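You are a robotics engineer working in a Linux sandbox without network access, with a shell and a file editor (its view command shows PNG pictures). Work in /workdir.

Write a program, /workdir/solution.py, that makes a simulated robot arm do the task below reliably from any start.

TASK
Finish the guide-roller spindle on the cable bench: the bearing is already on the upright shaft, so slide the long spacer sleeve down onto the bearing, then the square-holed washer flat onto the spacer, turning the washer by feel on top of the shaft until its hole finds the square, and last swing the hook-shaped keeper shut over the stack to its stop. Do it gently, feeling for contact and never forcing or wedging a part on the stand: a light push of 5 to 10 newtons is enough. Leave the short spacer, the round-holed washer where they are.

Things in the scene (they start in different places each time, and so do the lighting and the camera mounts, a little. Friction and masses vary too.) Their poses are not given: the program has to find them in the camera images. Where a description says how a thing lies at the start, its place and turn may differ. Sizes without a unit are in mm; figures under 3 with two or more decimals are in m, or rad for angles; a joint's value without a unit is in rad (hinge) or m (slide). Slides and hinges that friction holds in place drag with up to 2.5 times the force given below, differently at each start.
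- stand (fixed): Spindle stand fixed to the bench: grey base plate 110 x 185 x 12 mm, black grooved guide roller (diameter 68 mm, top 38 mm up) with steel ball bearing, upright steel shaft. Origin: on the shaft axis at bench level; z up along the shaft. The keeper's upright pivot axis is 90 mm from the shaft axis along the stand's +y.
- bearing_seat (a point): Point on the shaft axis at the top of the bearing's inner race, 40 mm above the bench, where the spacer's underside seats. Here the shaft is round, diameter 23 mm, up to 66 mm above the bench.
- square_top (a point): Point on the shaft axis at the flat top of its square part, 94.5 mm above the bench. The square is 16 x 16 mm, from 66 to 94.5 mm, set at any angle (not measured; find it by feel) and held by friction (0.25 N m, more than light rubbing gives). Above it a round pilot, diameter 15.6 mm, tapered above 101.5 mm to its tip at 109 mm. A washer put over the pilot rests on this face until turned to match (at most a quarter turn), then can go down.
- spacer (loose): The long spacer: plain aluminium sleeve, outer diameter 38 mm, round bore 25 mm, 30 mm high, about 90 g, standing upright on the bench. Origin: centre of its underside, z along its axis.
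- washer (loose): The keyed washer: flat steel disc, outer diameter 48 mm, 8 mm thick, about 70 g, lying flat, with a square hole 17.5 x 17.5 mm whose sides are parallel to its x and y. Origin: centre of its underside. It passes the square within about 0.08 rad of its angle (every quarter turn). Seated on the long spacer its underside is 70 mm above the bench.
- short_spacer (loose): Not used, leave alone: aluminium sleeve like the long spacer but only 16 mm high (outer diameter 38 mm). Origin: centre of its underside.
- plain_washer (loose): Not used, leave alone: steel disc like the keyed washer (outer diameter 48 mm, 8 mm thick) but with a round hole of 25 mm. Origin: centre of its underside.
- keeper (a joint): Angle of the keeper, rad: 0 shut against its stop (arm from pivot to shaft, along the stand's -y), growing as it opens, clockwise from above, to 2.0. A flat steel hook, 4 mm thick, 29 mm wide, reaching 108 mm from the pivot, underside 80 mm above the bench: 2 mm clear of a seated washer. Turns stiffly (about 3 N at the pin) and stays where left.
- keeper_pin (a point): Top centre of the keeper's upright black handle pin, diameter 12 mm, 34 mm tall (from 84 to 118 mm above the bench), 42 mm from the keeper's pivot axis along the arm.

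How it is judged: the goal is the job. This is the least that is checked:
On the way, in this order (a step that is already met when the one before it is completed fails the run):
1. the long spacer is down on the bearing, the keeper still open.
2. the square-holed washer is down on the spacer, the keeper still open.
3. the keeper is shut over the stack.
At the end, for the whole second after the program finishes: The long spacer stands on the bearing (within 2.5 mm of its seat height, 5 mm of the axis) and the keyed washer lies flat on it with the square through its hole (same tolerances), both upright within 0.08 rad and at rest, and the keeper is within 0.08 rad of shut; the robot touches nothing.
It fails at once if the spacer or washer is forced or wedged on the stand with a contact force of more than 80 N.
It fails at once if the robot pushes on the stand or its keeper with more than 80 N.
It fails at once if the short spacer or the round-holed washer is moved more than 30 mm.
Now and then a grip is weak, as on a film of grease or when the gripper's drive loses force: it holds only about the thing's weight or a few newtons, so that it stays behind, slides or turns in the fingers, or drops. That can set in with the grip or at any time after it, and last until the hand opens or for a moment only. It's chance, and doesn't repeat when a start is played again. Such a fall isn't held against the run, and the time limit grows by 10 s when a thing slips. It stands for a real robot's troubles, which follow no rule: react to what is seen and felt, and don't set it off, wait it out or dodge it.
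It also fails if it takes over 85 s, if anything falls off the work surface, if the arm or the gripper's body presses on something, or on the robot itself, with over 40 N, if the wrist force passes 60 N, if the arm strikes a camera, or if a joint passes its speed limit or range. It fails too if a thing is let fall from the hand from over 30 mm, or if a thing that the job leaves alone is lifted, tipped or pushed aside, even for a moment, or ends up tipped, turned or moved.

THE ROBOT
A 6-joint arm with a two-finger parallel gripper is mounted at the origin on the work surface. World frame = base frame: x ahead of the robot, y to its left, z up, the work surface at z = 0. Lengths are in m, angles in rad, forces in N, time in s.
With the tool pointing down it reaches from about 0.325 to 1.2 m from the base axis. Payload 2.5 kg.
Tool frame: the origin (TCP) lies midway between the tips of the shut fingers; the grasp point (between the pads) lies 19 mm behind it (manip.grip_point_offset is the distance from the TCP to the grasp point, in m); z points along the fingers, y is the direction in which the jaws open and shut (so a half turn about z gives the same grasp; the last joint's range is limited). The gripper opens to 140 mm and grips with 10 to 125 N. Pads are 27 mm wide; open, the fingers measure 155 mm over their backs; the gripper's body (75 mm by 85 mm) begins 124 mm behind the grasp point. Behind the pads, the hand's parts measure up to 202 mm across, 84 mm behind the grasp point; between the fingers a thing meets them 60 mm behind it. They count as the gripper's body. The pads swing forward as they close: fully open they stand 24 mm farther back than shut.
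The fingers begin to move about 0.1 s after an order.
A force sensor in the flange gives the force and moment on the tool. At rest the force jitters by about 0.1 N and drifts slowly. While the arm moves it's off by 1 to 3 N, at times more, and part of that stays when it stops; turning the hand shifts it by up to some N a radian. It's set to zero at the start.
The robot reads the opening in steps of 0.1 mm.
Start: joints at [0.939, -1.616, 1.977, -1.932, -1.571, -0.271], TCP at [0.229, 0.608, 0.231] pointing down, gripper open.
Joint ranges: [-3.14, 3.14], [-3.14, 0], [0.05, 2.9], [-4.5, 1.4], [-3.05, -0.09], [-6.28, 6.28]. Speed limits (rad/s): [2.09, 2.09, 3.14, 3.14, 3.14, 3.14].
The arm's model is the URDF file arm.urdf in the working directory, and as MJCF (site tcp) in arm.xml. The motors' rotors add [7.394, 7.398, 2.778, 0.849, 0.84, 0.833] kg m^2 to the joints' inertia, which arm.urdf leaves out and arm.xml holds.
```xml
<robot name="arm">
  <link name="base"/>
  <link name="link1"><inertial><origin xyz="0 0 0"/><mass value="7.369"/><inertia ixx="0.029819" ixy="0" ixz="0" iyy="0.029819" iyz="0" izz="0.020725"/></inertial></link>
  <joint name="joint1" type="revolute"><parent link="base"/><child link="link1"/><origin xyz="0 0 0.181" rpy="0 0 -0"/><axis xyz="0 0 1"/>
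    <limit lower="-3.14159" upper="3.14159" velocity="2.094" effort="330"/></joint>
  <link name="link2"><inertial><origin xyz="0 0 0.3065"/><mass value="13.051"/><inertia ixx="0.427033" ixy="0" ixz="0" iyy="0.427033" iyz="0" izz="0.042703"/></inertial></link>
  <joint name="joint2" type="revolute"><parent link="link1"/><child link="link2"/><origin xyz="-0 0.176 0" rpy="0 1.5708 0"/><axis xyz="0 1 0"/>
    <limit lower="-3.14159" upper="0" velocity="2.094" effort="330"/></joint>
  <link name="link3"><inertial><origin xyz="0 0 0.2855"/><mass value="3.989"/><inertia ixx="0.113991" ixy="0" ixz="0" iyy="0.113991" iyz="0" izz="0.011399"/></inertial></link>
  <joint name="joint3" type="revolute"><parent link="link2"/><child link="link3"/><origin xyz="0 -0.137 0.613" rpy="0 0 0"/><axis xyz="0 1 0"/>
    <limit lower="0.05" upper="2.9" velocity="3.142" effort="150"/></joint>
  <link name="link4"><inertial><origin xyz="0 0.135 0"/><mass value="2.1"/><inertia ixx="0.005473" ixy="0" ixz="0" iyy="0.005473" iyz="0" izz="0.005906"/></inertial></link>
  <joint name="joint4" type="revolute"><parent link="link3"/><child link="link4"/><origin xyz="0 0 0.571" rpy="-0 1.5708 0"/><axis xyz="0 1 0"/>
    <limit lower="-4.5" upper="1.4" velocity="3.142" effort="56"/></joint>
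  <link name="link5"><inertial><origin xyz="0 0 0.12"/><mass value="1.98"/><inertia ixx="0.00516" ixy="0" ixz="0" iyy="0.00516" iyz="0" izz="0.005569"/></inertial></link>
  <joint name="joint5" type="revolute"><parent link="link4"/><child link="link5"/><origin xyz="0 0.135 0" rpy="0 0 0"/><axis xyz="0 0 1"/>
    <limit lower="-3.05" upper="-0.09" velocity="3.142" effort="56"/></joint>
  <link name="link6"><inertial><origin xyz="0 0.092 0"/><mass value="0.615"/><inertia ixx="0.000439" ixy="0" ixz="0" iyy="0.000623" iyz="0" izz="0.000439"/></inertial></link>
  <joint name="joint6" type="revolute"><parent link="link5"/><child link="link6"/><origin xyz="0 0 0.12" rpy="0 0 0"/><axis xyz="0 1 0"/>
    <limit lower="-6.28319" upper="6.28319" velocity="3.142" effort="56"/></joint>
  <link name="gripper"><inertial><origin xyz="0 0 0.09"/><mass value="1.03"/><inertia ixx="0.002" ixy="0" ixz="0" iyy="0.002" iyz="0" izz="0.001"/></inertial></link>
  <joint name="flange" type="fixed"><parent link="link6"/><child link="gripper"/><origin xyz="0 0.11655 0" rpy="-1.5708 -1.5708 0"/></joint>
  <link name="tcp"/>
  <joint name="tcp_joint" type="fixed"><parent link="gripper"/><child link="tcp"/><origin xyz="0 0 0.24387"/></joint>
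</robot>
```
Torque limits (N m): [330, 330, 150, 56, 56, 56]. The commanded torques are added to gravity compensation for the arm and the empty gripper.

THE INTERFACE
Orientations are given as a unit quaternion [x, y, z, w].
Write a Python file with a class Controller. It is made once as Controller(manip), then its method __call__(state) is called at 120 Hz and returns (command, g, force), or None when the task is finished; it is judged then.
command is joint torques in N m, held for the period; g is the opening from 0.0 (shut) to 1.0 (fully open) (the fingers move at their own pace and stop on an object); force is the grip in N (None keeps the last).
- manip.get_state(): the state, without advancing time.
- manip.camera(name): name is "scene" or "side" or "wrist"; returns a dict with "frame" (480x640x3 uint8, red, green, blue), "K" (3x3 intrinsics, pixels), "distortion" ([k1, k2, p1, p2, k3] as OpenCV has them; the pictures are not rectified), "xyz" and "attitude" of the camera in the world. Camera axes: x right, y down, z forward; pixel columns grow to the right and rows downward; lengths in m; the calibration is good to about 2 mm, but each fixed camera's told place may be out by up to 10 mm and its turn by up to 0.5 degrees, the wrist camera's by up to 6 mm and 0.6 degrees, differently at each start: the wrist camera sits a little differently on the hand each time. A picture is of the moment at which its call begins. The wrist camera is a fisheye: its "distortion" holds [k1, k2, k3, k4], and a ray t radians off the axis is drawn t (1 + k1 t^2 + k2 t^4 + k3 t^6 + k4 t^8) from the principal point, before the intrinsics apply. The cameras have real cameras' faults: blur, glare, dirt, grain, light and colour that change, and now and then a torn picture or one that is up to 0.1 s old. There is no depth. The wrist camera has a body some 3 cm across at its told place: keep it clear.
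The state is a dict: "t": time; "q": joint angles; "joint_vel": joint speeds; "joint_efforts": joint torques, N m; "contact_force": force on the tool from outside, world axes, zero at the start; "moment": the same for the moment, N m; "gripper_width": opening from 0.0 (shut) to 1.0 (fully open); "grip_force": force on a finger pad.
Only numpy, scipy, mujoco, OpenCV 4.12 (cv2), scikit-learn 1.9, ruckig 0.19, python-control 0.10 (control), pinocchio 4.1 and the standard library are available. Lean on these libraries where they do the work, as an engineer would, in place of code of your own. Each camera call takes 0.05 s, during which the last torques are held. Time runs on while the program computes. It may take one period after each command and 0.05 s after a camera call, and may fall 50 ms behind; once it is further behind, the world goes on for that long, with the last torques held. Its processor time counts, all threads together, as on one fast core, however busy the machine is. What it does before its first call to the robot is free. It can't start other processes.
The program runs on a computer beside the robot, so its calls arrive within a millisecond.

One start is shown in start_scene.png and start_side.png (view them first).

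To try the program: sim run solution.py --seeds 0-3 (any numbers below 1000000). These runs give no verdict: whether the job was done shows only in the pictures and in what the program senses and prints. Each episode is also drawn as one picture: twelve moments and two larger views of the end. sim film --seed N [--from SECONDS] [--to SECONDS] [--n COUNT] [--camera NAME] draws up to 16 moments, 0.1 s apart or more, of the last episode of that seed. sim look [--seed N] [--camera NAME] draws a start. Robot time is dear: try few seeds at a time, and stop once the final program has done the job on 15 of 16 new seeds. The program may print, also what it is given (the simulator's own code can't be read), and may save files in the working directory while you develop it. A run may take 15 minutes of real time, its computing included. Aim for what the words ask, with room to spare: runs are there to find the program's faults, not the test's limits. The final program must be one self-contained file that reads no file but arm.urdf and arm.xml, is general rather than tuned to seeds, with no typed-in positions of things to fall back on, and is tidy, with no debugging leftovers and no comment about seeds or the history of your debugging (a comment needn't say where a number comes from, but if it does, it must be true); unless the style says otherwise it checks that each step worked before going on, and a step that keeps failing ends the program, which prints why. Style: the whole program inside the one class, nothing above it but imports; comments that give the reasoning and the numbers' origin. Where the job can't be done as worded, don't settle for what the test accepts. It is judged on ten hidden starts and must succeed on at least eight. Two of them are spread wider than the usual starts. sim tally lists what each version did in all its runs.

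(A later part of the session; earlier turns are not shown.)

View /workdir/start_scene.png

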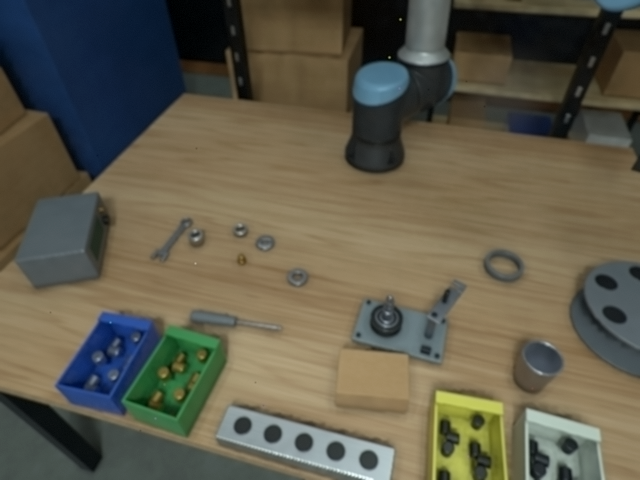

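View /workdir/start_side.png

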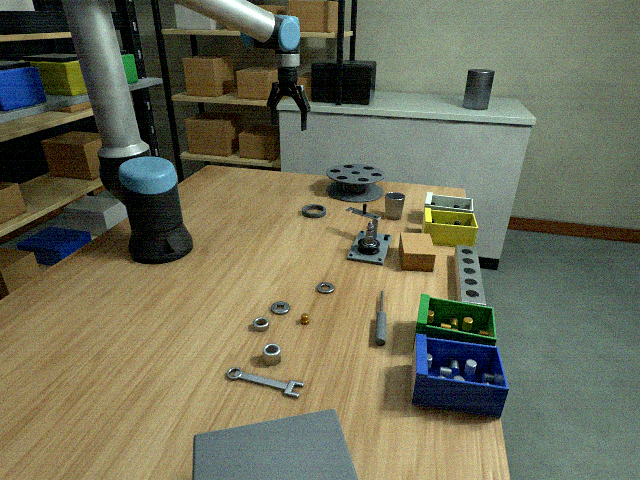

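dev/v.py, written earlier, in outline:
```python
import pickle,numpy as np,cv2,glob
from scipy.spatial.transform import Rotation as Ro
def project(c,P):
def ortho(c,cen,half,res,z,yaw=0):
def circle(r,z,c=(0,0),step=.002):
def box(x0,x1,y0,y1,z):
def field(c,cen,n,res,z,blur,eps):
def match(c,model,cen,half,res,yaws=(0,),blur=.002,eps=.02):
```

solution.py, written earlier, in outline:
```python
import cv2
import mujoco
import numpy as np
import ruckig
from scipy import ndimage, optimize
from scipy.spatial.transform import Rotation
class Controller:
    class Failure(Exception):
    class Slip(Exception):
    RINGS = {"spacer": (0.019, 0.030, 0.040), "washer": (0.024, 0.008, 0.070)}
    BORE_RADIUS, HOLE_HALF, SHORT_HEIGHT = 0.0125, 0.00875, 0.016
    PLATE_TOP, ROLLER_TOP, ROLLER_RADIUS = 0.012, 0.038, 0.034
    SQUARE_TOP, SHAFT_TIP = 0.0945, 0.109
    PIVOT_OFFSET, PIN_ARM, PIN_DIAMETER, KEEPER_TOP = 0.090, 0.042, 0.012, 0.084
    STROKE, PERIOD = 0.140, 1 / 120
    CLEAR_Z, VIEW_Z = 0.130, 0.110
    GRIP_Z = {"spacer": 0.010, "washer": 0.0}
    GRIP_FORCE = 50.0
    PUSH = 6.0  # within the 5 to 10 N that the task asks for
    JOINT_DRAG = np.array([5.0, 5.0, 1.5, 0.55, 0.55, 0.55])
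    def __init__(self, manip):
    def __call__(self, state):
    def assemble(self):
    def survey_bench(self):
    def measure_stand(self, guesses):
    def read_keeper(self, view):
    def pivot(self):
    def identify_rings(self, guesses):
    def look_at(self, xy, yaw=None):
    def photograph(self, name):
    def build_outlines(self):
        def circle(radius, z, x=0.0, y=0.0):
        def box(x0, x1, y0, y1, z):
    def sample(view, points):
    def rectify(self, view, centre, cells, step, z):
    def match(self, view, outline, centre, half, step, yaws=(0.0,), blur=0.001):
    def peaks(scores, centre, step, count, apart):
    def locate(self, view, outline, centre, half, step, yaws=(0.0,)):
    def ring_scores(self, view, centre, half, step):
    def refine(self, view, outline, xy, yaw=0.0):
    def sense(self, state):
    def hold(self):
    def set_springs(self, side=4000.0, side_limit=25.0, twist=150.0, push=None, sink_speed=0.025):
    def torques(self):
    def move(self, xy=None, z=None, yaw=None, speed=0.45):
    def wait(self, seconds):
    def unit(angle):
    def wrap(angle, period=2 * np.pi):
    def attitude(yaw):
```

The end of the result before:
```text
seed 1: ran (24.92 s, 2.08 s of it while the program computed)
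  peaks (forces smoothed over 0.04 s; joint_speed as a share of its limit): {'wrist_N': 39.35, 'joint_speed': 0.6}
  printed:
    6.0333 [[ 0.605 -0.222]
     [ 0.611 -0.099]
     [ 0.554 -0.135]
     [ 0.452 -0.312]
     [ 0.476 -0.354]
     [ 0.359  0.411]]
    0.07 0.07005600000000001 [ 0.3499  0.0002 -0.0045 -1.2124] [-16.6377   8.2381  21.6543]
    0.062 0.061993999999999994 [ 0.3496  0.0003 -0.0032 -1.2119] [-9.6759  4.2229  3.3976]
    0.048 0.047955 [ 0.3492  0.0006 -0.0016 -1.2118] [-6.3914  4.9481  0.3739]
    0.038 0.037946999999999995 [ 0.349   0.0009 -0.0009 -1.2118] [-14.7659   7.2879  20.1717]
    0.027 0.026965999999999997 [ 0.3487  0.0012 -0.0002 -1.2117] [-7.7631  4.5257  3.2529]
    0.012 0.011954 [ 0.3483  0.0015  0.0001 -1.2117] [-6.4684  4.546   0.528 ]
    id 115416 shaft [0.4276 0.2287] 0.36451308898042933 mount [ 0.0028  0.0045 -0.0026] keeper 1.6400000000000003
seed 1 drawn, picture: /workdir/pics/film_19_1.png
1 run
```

```bash
cd /workdir; cat > dev/pl.py <<'E'
import pickle,sys,numpy as np,matplotlib.pyplot as plt
D=pickle.load(open(sys.argv[1],'rb'));L=D['l'];L=L[(L[:,0]>float(sys.argv[2]))&(L[:,0]<float(sys.argv[3]))];t=L[:,0]
f,a=plt.subplots(6,1,figsize=(18,13),sharex=True)
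c=D['shaft'] if len(sys.argv)<5 else L[-1,1:3]
a[0].plot(t,(L[:,1:3]-c)*1e3);a[0].plot(t,(L[:,5:7]-c)*1e3,':');a[0].set_ylim(-5,5)
a[1].plot(t,L[:,[3,7]]*1e3);a[2].plot(t,L[:,[4,8]]);a[3].plot(t,L[:,9:12]);a[4].plot(t,L[:,12:15]);a[5].plot(t,L[:,15]*1e3,t,L[:,16])
for x in a:x.grid()
plt.tight_layout();plt.savefig('m.png',dpi=90)
E
python dev/pl.py data/c_115416.pkl 11 19 1
```

View /workdir/m.png

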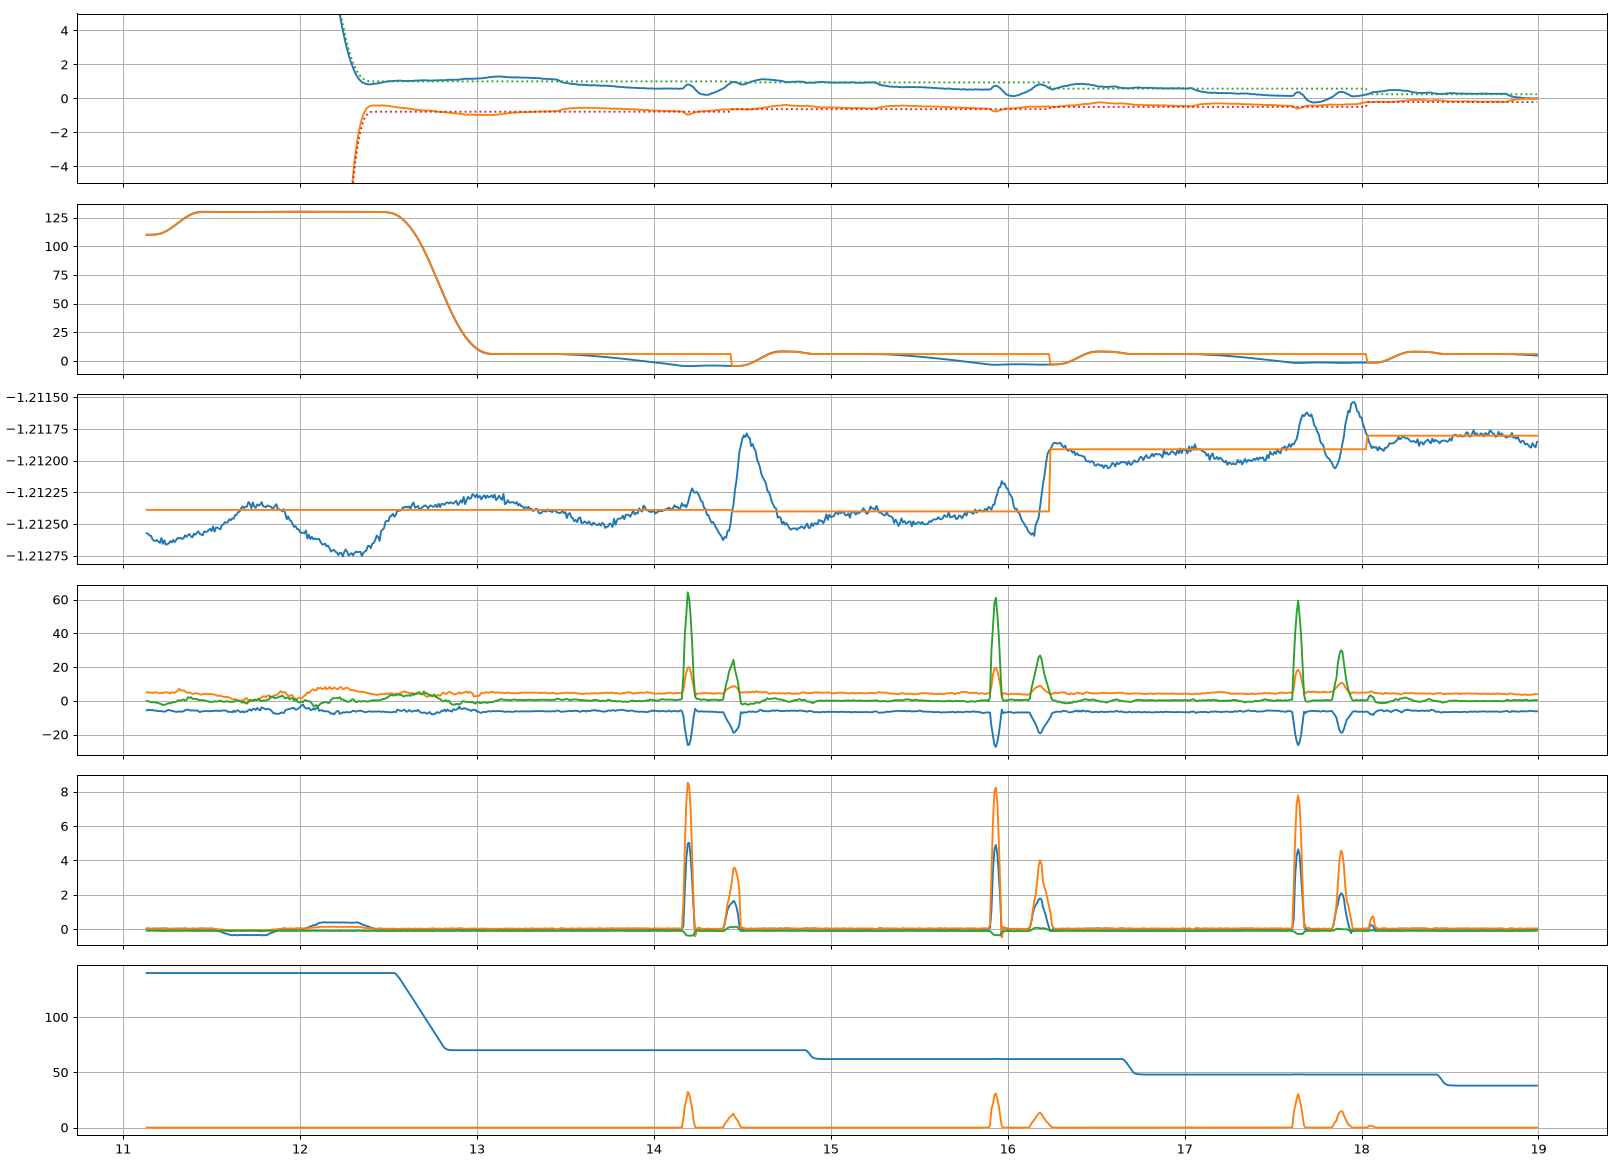

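```bash
cd /workdir; (cat solution.py dev/wrap.py dev/x1.py; echo "TAG='c';TOUCH=0") > dev/r.py; sim run dev/r.py --seeds 5-8 | grep -v drawn
cat > dev/off.py <<'E'
import sys,pickle,glob,numpy as np,cv2
sys.path.insert(0,'.')
from solution import Controller
np.set_printoptions(precision=3,suppress=True,linewidth=200)
C=Controller.__new__(Controller);C.build_outlines()
def prep(v):
    l=np.log(v['frame'].astype('f4')+20);v['image']=np.dstack([l.mean(2),1.5*(l[...,0]-l[...,2])]);return v
def load(f):
    D=pickle.load(open(f,'rb'));[prep(v) for v in D['v']];return D
from v import ortho
def tile(v,xy,z,pts=None,half=.036,res=.0003):
    im=ortho(v,xy,half,res,z)
    if pts is not None:
        for p in pts: cv2.circle(im,tuple(np.rint((p[:2]-xy+half)/res).astype(int)),1,(0,0,255),-1)
    return im
E
cat > dev/an4.py <<'E'
from off import *
R=[]
for f in sorted(glob.glob('data/c_*')):
    D=load(f);V=D['v'];row=[];print(f)
    C.shaft,C.stand_yaw=D['shaft'],D['yaw']
    for v in V[2:4]:
        v['xyz']=v['xyz']+v['hand']@D['me']
        print(' stand',C.locate(v,C.stand_outline,C.shaft,.02,.002,[D['yaw']])[0],C.locate(v,C.stand_outline,C.shaft,.08,.002,[D['yaw']+np.pi])[0],(C.refine(v,C.stand_outline,C.shaft,D['yaw'])-[*C.shaft,D['yaw'],1])*1e3)
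    row.append(tile(V[2],C.shaft,.038,[C.shaft]))
    s,xy,yaw=C.locate(V[2],C.keeper_outline,C.pivot(),.004,.001,D['yaw']-np.arange(0,2.1,.02));print(' keeper',s,(xy-C.pivot())*1e3,D['yaw']-yaw)
    row.append(tile(V[2],C.pivot(),.084,C.turned(C.keeper_outline,yaw)[::4,:2]+xy,.12,.001))
    for v in V[4:8]:
        r={n:C.locate(v,C.rims[n],v['xyz'][:2],.03,.001) for n in C.rims};n=max(r,key=lambda n:r[n][0])
        a=C.refine(v,C.rims[n],r[n][1]);b=C.refine(v,C.bores[n],a[:2])
        print(' ',n,np.array([r[k][0] for k in r]),a[3].round(3),b[3].round(3),(a[:2]-b[:2])*1e3,'round %.2f square %.2f'%(C.locate(v,C.bores[n],a[:2],.001,.0005)[0],C.locate(v,C.square_hole,a[:2],.001,.0005,np.arange(0,1.57,.1))[0]))
        row.append(tile(v,a[:2],C.rims[n][0,2],C.rims[n][::2,:2]*a[3]+a[:2]))
    R.append(np.hstack(row))
cv2.imwrite('m.png',np.vstack(R))
E
python dev/an4.py
```

View /workdir/m.png

```text
seed 5: ran (13.98 s, 2.14 s of it while the program computed)
  peaks (forces smoothed over 0.04 s; joint_speed as a share of its limit): {'wrist_N': 3.26, 'joint_speed': 0.59}
  printed:
    6.1417 [[ 0.359  0.426]
     [ 0.92  -0.024]
     [ 0.611 -0.147]
     [ 0.86   0.174]
     [ 0.536 -0.183]
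     [ 0.806  0.321]]
    id 115787 shaft [0.6144 0.2196] -0.17565218242165132 mount [-0.0042 -0.002  -0.0068] keeper 1.6000000000000003
seed 6: ran (12.16 s, 2.14 s of it while the program computed)
  peaks (forces smoothed over 0.04 s; joint_speed as a share of its limit): {'wrist_N': 2.99, 'joint_speed': 0.59}
  printed:
    6.5083 [[ 0.557 -0.135]
     [ 0.614 -0.282]
     [ 0.575 -0.213]
     [ 0.5   -0.267]
     [ 0.32   0.426]
     [ 0.539 -0.18 ]]
    id 115224 shaft [0.6299 0.017 ] -0.09414345609242564 mount [ 0.0014 -0.0017 -0.0006] keeper 1.7400000000000002
seed 7: ran (13.37 s, 2.01 s of it while the program computed)
  peaks (forces smoothed over 0.04 s; joint_speed as a share of its limit): {'wrist_N': 3.17, 'joint_speed': 0.6}
  printed:
    5.7917 [[ 0.383 -0.198]
     [ 0.416 -0.282]
     [ 0.605 -0.228]
     [ 0.797  0.327]
     [ 0.44  -0.423]
     [ 0.599 -0.135]]
    id 114281 shaft [0.5276 0.3013] -0.21470292636485983 mount [ 0.0015  0.0013 -0.0014] keeper 1.8800000000000003
seed 8: ran (13.65 s, 2.08 s of it while the program computed)
  peaks (forces smoothed over 0.04 s; joint_speed as a share of its limit): {'wrist_N': 2.93, 'joint_speed': 0.59}
  printed:
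    6.2667 [[ 0.467 -0.096]
     [ 0.548 -0.345]
     [ 0.461 -0.327]
     [ 0.365  0.357]
     [ 0.809  0.33 ]
     [ 0.602 -0.249]]
    id 118524 shaft [0.5197 0.1111] 0.229644505851551 mount [ 0.0021  0.0004 -0.0034] keeper 1.6200000000000003
4 run
data/c_114281.pkl
 stand 0.6443734765052795 0.477098286151886 [ 0.032 -0.05  -2.924 -0.289]
 stand 0.6510592103004456 0.48136091232299805 [-0.037  0.028  3.007  0.524]
 keeper 0.6986989974975586 [1. 2.] 1.88
  spacer [0.86  0.566] 0.946 0.96 [-0.172 -0.272] round 0.97 square 0.58
  spacer [0.775 0.583] 0.91 0.945 [0.526 0.17 ] round 0.94 square 0.44
  washer [0.696 0.743] 0.942 0.78 [ 0.122 -0.29 ] round 0.48 square 0.83
  spacer [0.278 0.223] 0.876 1.227 [-0.262 -2.963] round 0.13 square 0.09
data/c_115224.pkl
 stand 0.5423650145530701 0.46431511640548706 [-0.023  0.029  1.565  1.606]
 stand 0.5411007404327393 0.46214890480041504 [-0.016  0.026 -0.949 -1.341]
 keeper 0.6566101908683777 [0. 2.] 1.74
  washer [0.575 0.73 ] 0.958 0.802 [-0.783  0.038] round 0.41 square 0.88
  washer [0.58  0.751] 0.959 1.062 [-0.208 -0.027] round 0.85 square 0.38
  spacer [0.841 0.424] 0.938 0.982 [-0.669 -0.76 ] round 0.94 square 0.32
  spacer [0.705 0.419] 0.894 0.991 [-0.345 -0.364] round 0.93 square 0.34
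data/c_115416.pkl
 stand 0.6265058517456055 0.48901283740997314 [-0.097  0.036  1.125 -3.196]
 stand 0.6224918961524963 0.45002198219299316 [ 0.045  0.058 -1.106  3.521]
 keeper 0.7229348421096802 [-1.  1.] 1.6400000000000001
  washer [0.73  0.817] 0.944 0.769 [0.149 0.506] round 0.38 square 0.92
  spacer [0.781 0.548] 0.91 0.974 [-0.196 -0.184] round 0.94 square 0.50
  spacer [0.843 0.545] 0.924 0.926 [-0.591 -1.005] round 0.95 square 0.58
  washer [0.67  0.793] 0.946 1.063 [ 0.038 -0.032] round 0.90 square 0.51
data/c_115787.pkl
 stand 0.5946434736251831 0.46138715744018555 [ 0.004  0.208  5.959 -6.225]
 stand 0.6241416931152344 0.4458388090133667 [-0.184 -0.123 -4.19   4.882]
 keeper 0.7398520112037659 [-1.  2.] 1.6
  washer [0.456 0.529] 1.026 1.044 [ 1.319 -0.294] round 0.13 square 0.05
  spacer [0.67  0.401] 0.86 1.291 [-0.037  0.019] round 0.17 square 0.05
  spacer [0.767 0.626] 0.914 0.972 [-0.104  0.025] round 0.92 square 0.40
  spacer [0.226 0.219] 1.009 1.179 [-0.6   -0.246] round 0.17 square 0.03
data/c_118524.pkl
 stand 0.6257248520851135 0.458993136882782 [-0.134  0.061 -2.834 -0.354]
 stand 0.6208285689353943 0.4517611265182495 [0.034 0.071 2.478 0.784]
 keeper 0.7240915894508362 [-2.  1.] 1.62
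  spacer [0.784 0.458] 0.944 0.961 [0.469 0.201] round 0.96 square 0.51
  spacer [0.75  0.538] 0.92 0.969 [-0.003 -0.153] round 0.95 square 0.41
  washer [0.647 0.769] 0.948 1.064 [ 0.001 -0.318] round 0.86 square 0.48
  washer [0.446 0.498] 1.004 1.001 [-1.297 -1.501] round 0.11 square 0.07
```

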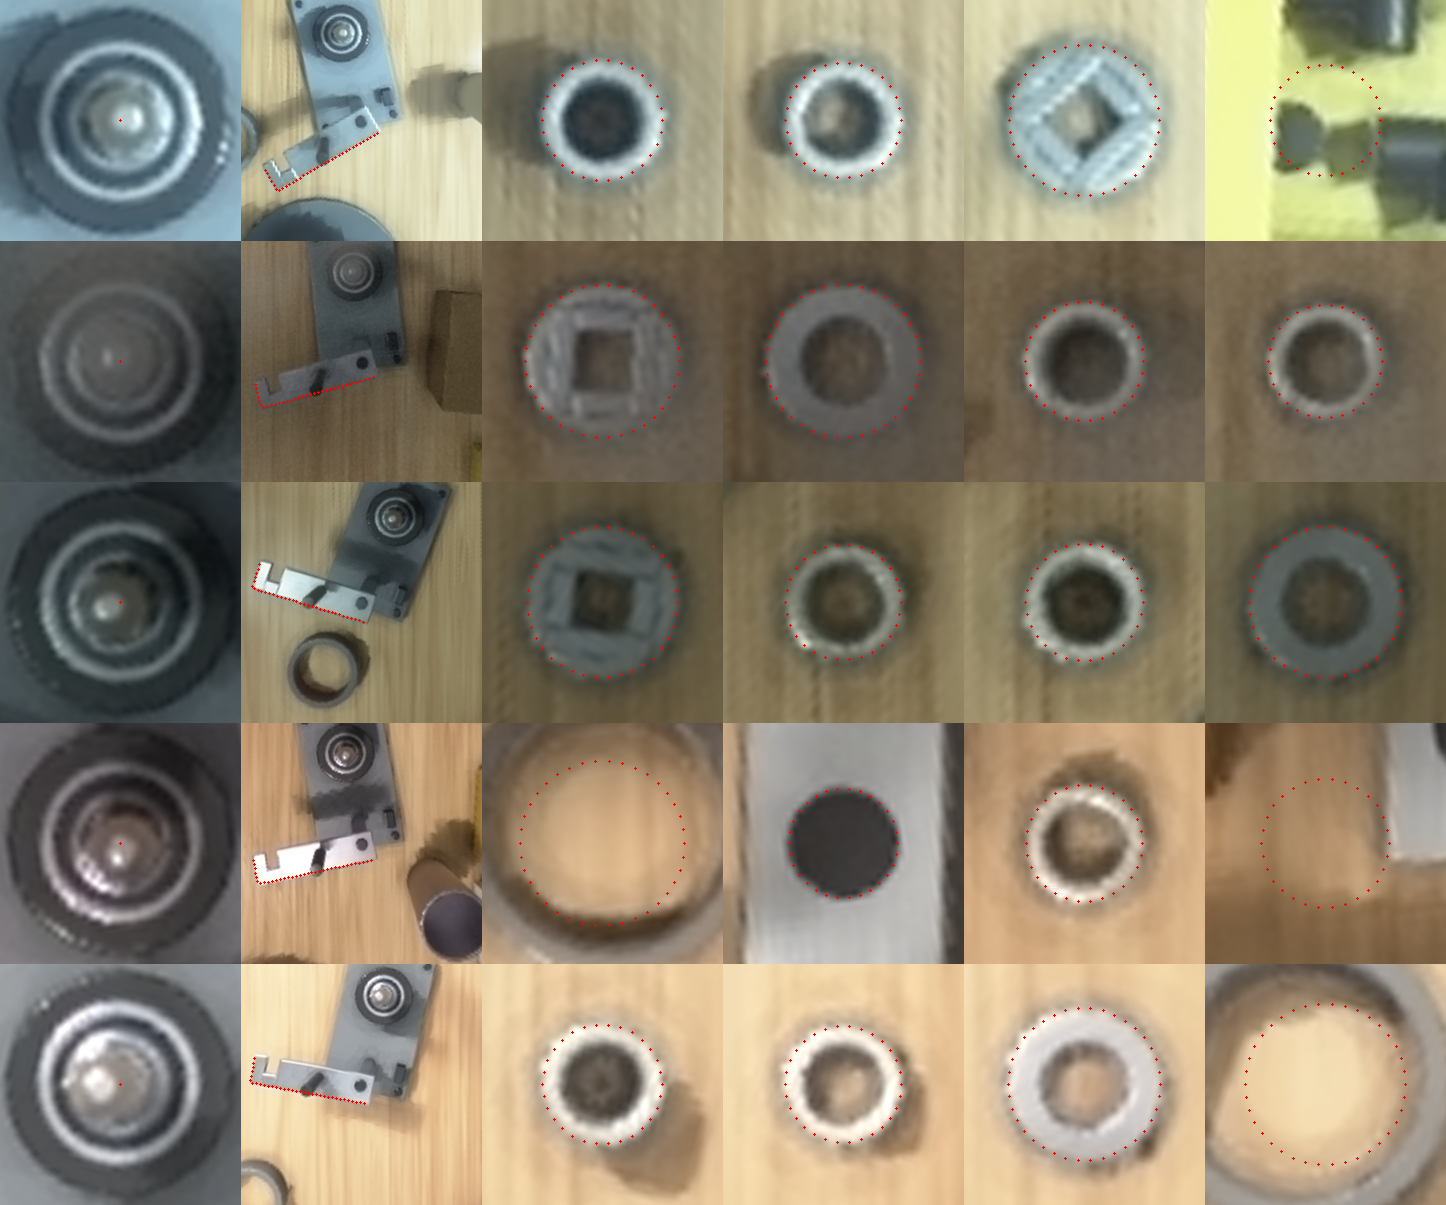

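```bash
cd /workdir; cat > dev/an5.py <<'E'
from off import *
R=[];cen=np.array([.65,0])
for f in sorted(glob.glob('data/c_*'))[::1]:
    D=load(f);row=[]
    for v in D['v'][:2]+D['v'][3:4]:
        S=C.ring_scores(v,cen,.6,.003)[0]
        row+=[ortho(v,cen,.6,.003,.01)[:,:320],cv2.applyColorMap((np.clip(S,0,1)*255).astype('u1'),cv2.COLORMAP_JET)[:,:320]]
    R.append(np.hstack(row))
    for v in D['v'][2:4]:
        v['xyz']=v['xyz']+v['hand']@D['me']
        from v import circle
        print([(((q:=C.refine(v,circle(r,z),D['shaft']))[:2]-D['shaft'])*1e3,round(q[3]*r*1e3,1)) for r,z in ((.034,.038),(.025,.039),(.0185,.039))])
cv2.imwrite('m.png',np.vstack([R[0],R[3],R[4]]))
E
python dev/an5.py
```

View /workdir/m.png

```text
[(array([-0.328,  0.278]), np.float64(34.0)), (array([-0.019,  0.33 ]), np.float64(23.9)), (array([-0.289,  0.297]), np.float64(20.3))]
[(array([-0.341,  0.081]), np.float64(33.9)), (array([0.125, 0.143]), np.float64(23.9)), (array([-0.301,  0.186]), np.float64(20.2))]
[(array([ 0.356, -0.189]), np.float64(34.4)), (array([0.269, 0.181]), np.float64(24.1)), (array([ 0.109, -0.093]), np.float64(20.5))]
[(array([ 0.627, -0.716]), np.float64(34.5)), (array([ 0.125, -0.738]), np.float64(24.1)), (array([ 0.655, -0.558]), np.float64(20.4))]
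[(array([ 0.343, -0.253]), np.float64(34.3)), (array([ 0.145, -0.307]), np.float64(24.0)), (array([ 0.353, -0.369]), np.float64(20.2))]
[(array([0.012, 0.083]), np.float64(34.2)), (array([-0.32 ,  0.058]), np.float64(24.1)), (array([-0.057,  0.041]), np.float64(20.2))]
[(array([ 0.156, -0.41 ]), np.float64(34.3)), (array([ 0.114, -0.4  ]), np.float64(24.1)), (array([ 0.309, -0.537]), np.float64(20.4))]
[(array([-0.188, -0.425]), np.float64(34.2)), (array([-0.413, -0.178]), np.float64(24.1)), (array([-0.383, -0.156]), np.float64(20.4))]
[(array([-0.2  , -0.188]), np.float64(34.2)), (array([-0.516, -0.505]), np.float64(24.3)), (array([1.037, 0.914]), np.float64(18.6))]
[(array([ 0.2  , -0.252]), np.float64(34.3)), (array([-0.079, -0.521]), np.float64(24.3)), (array([ 0.065, -0.254]), np.float64(20.1))]
```

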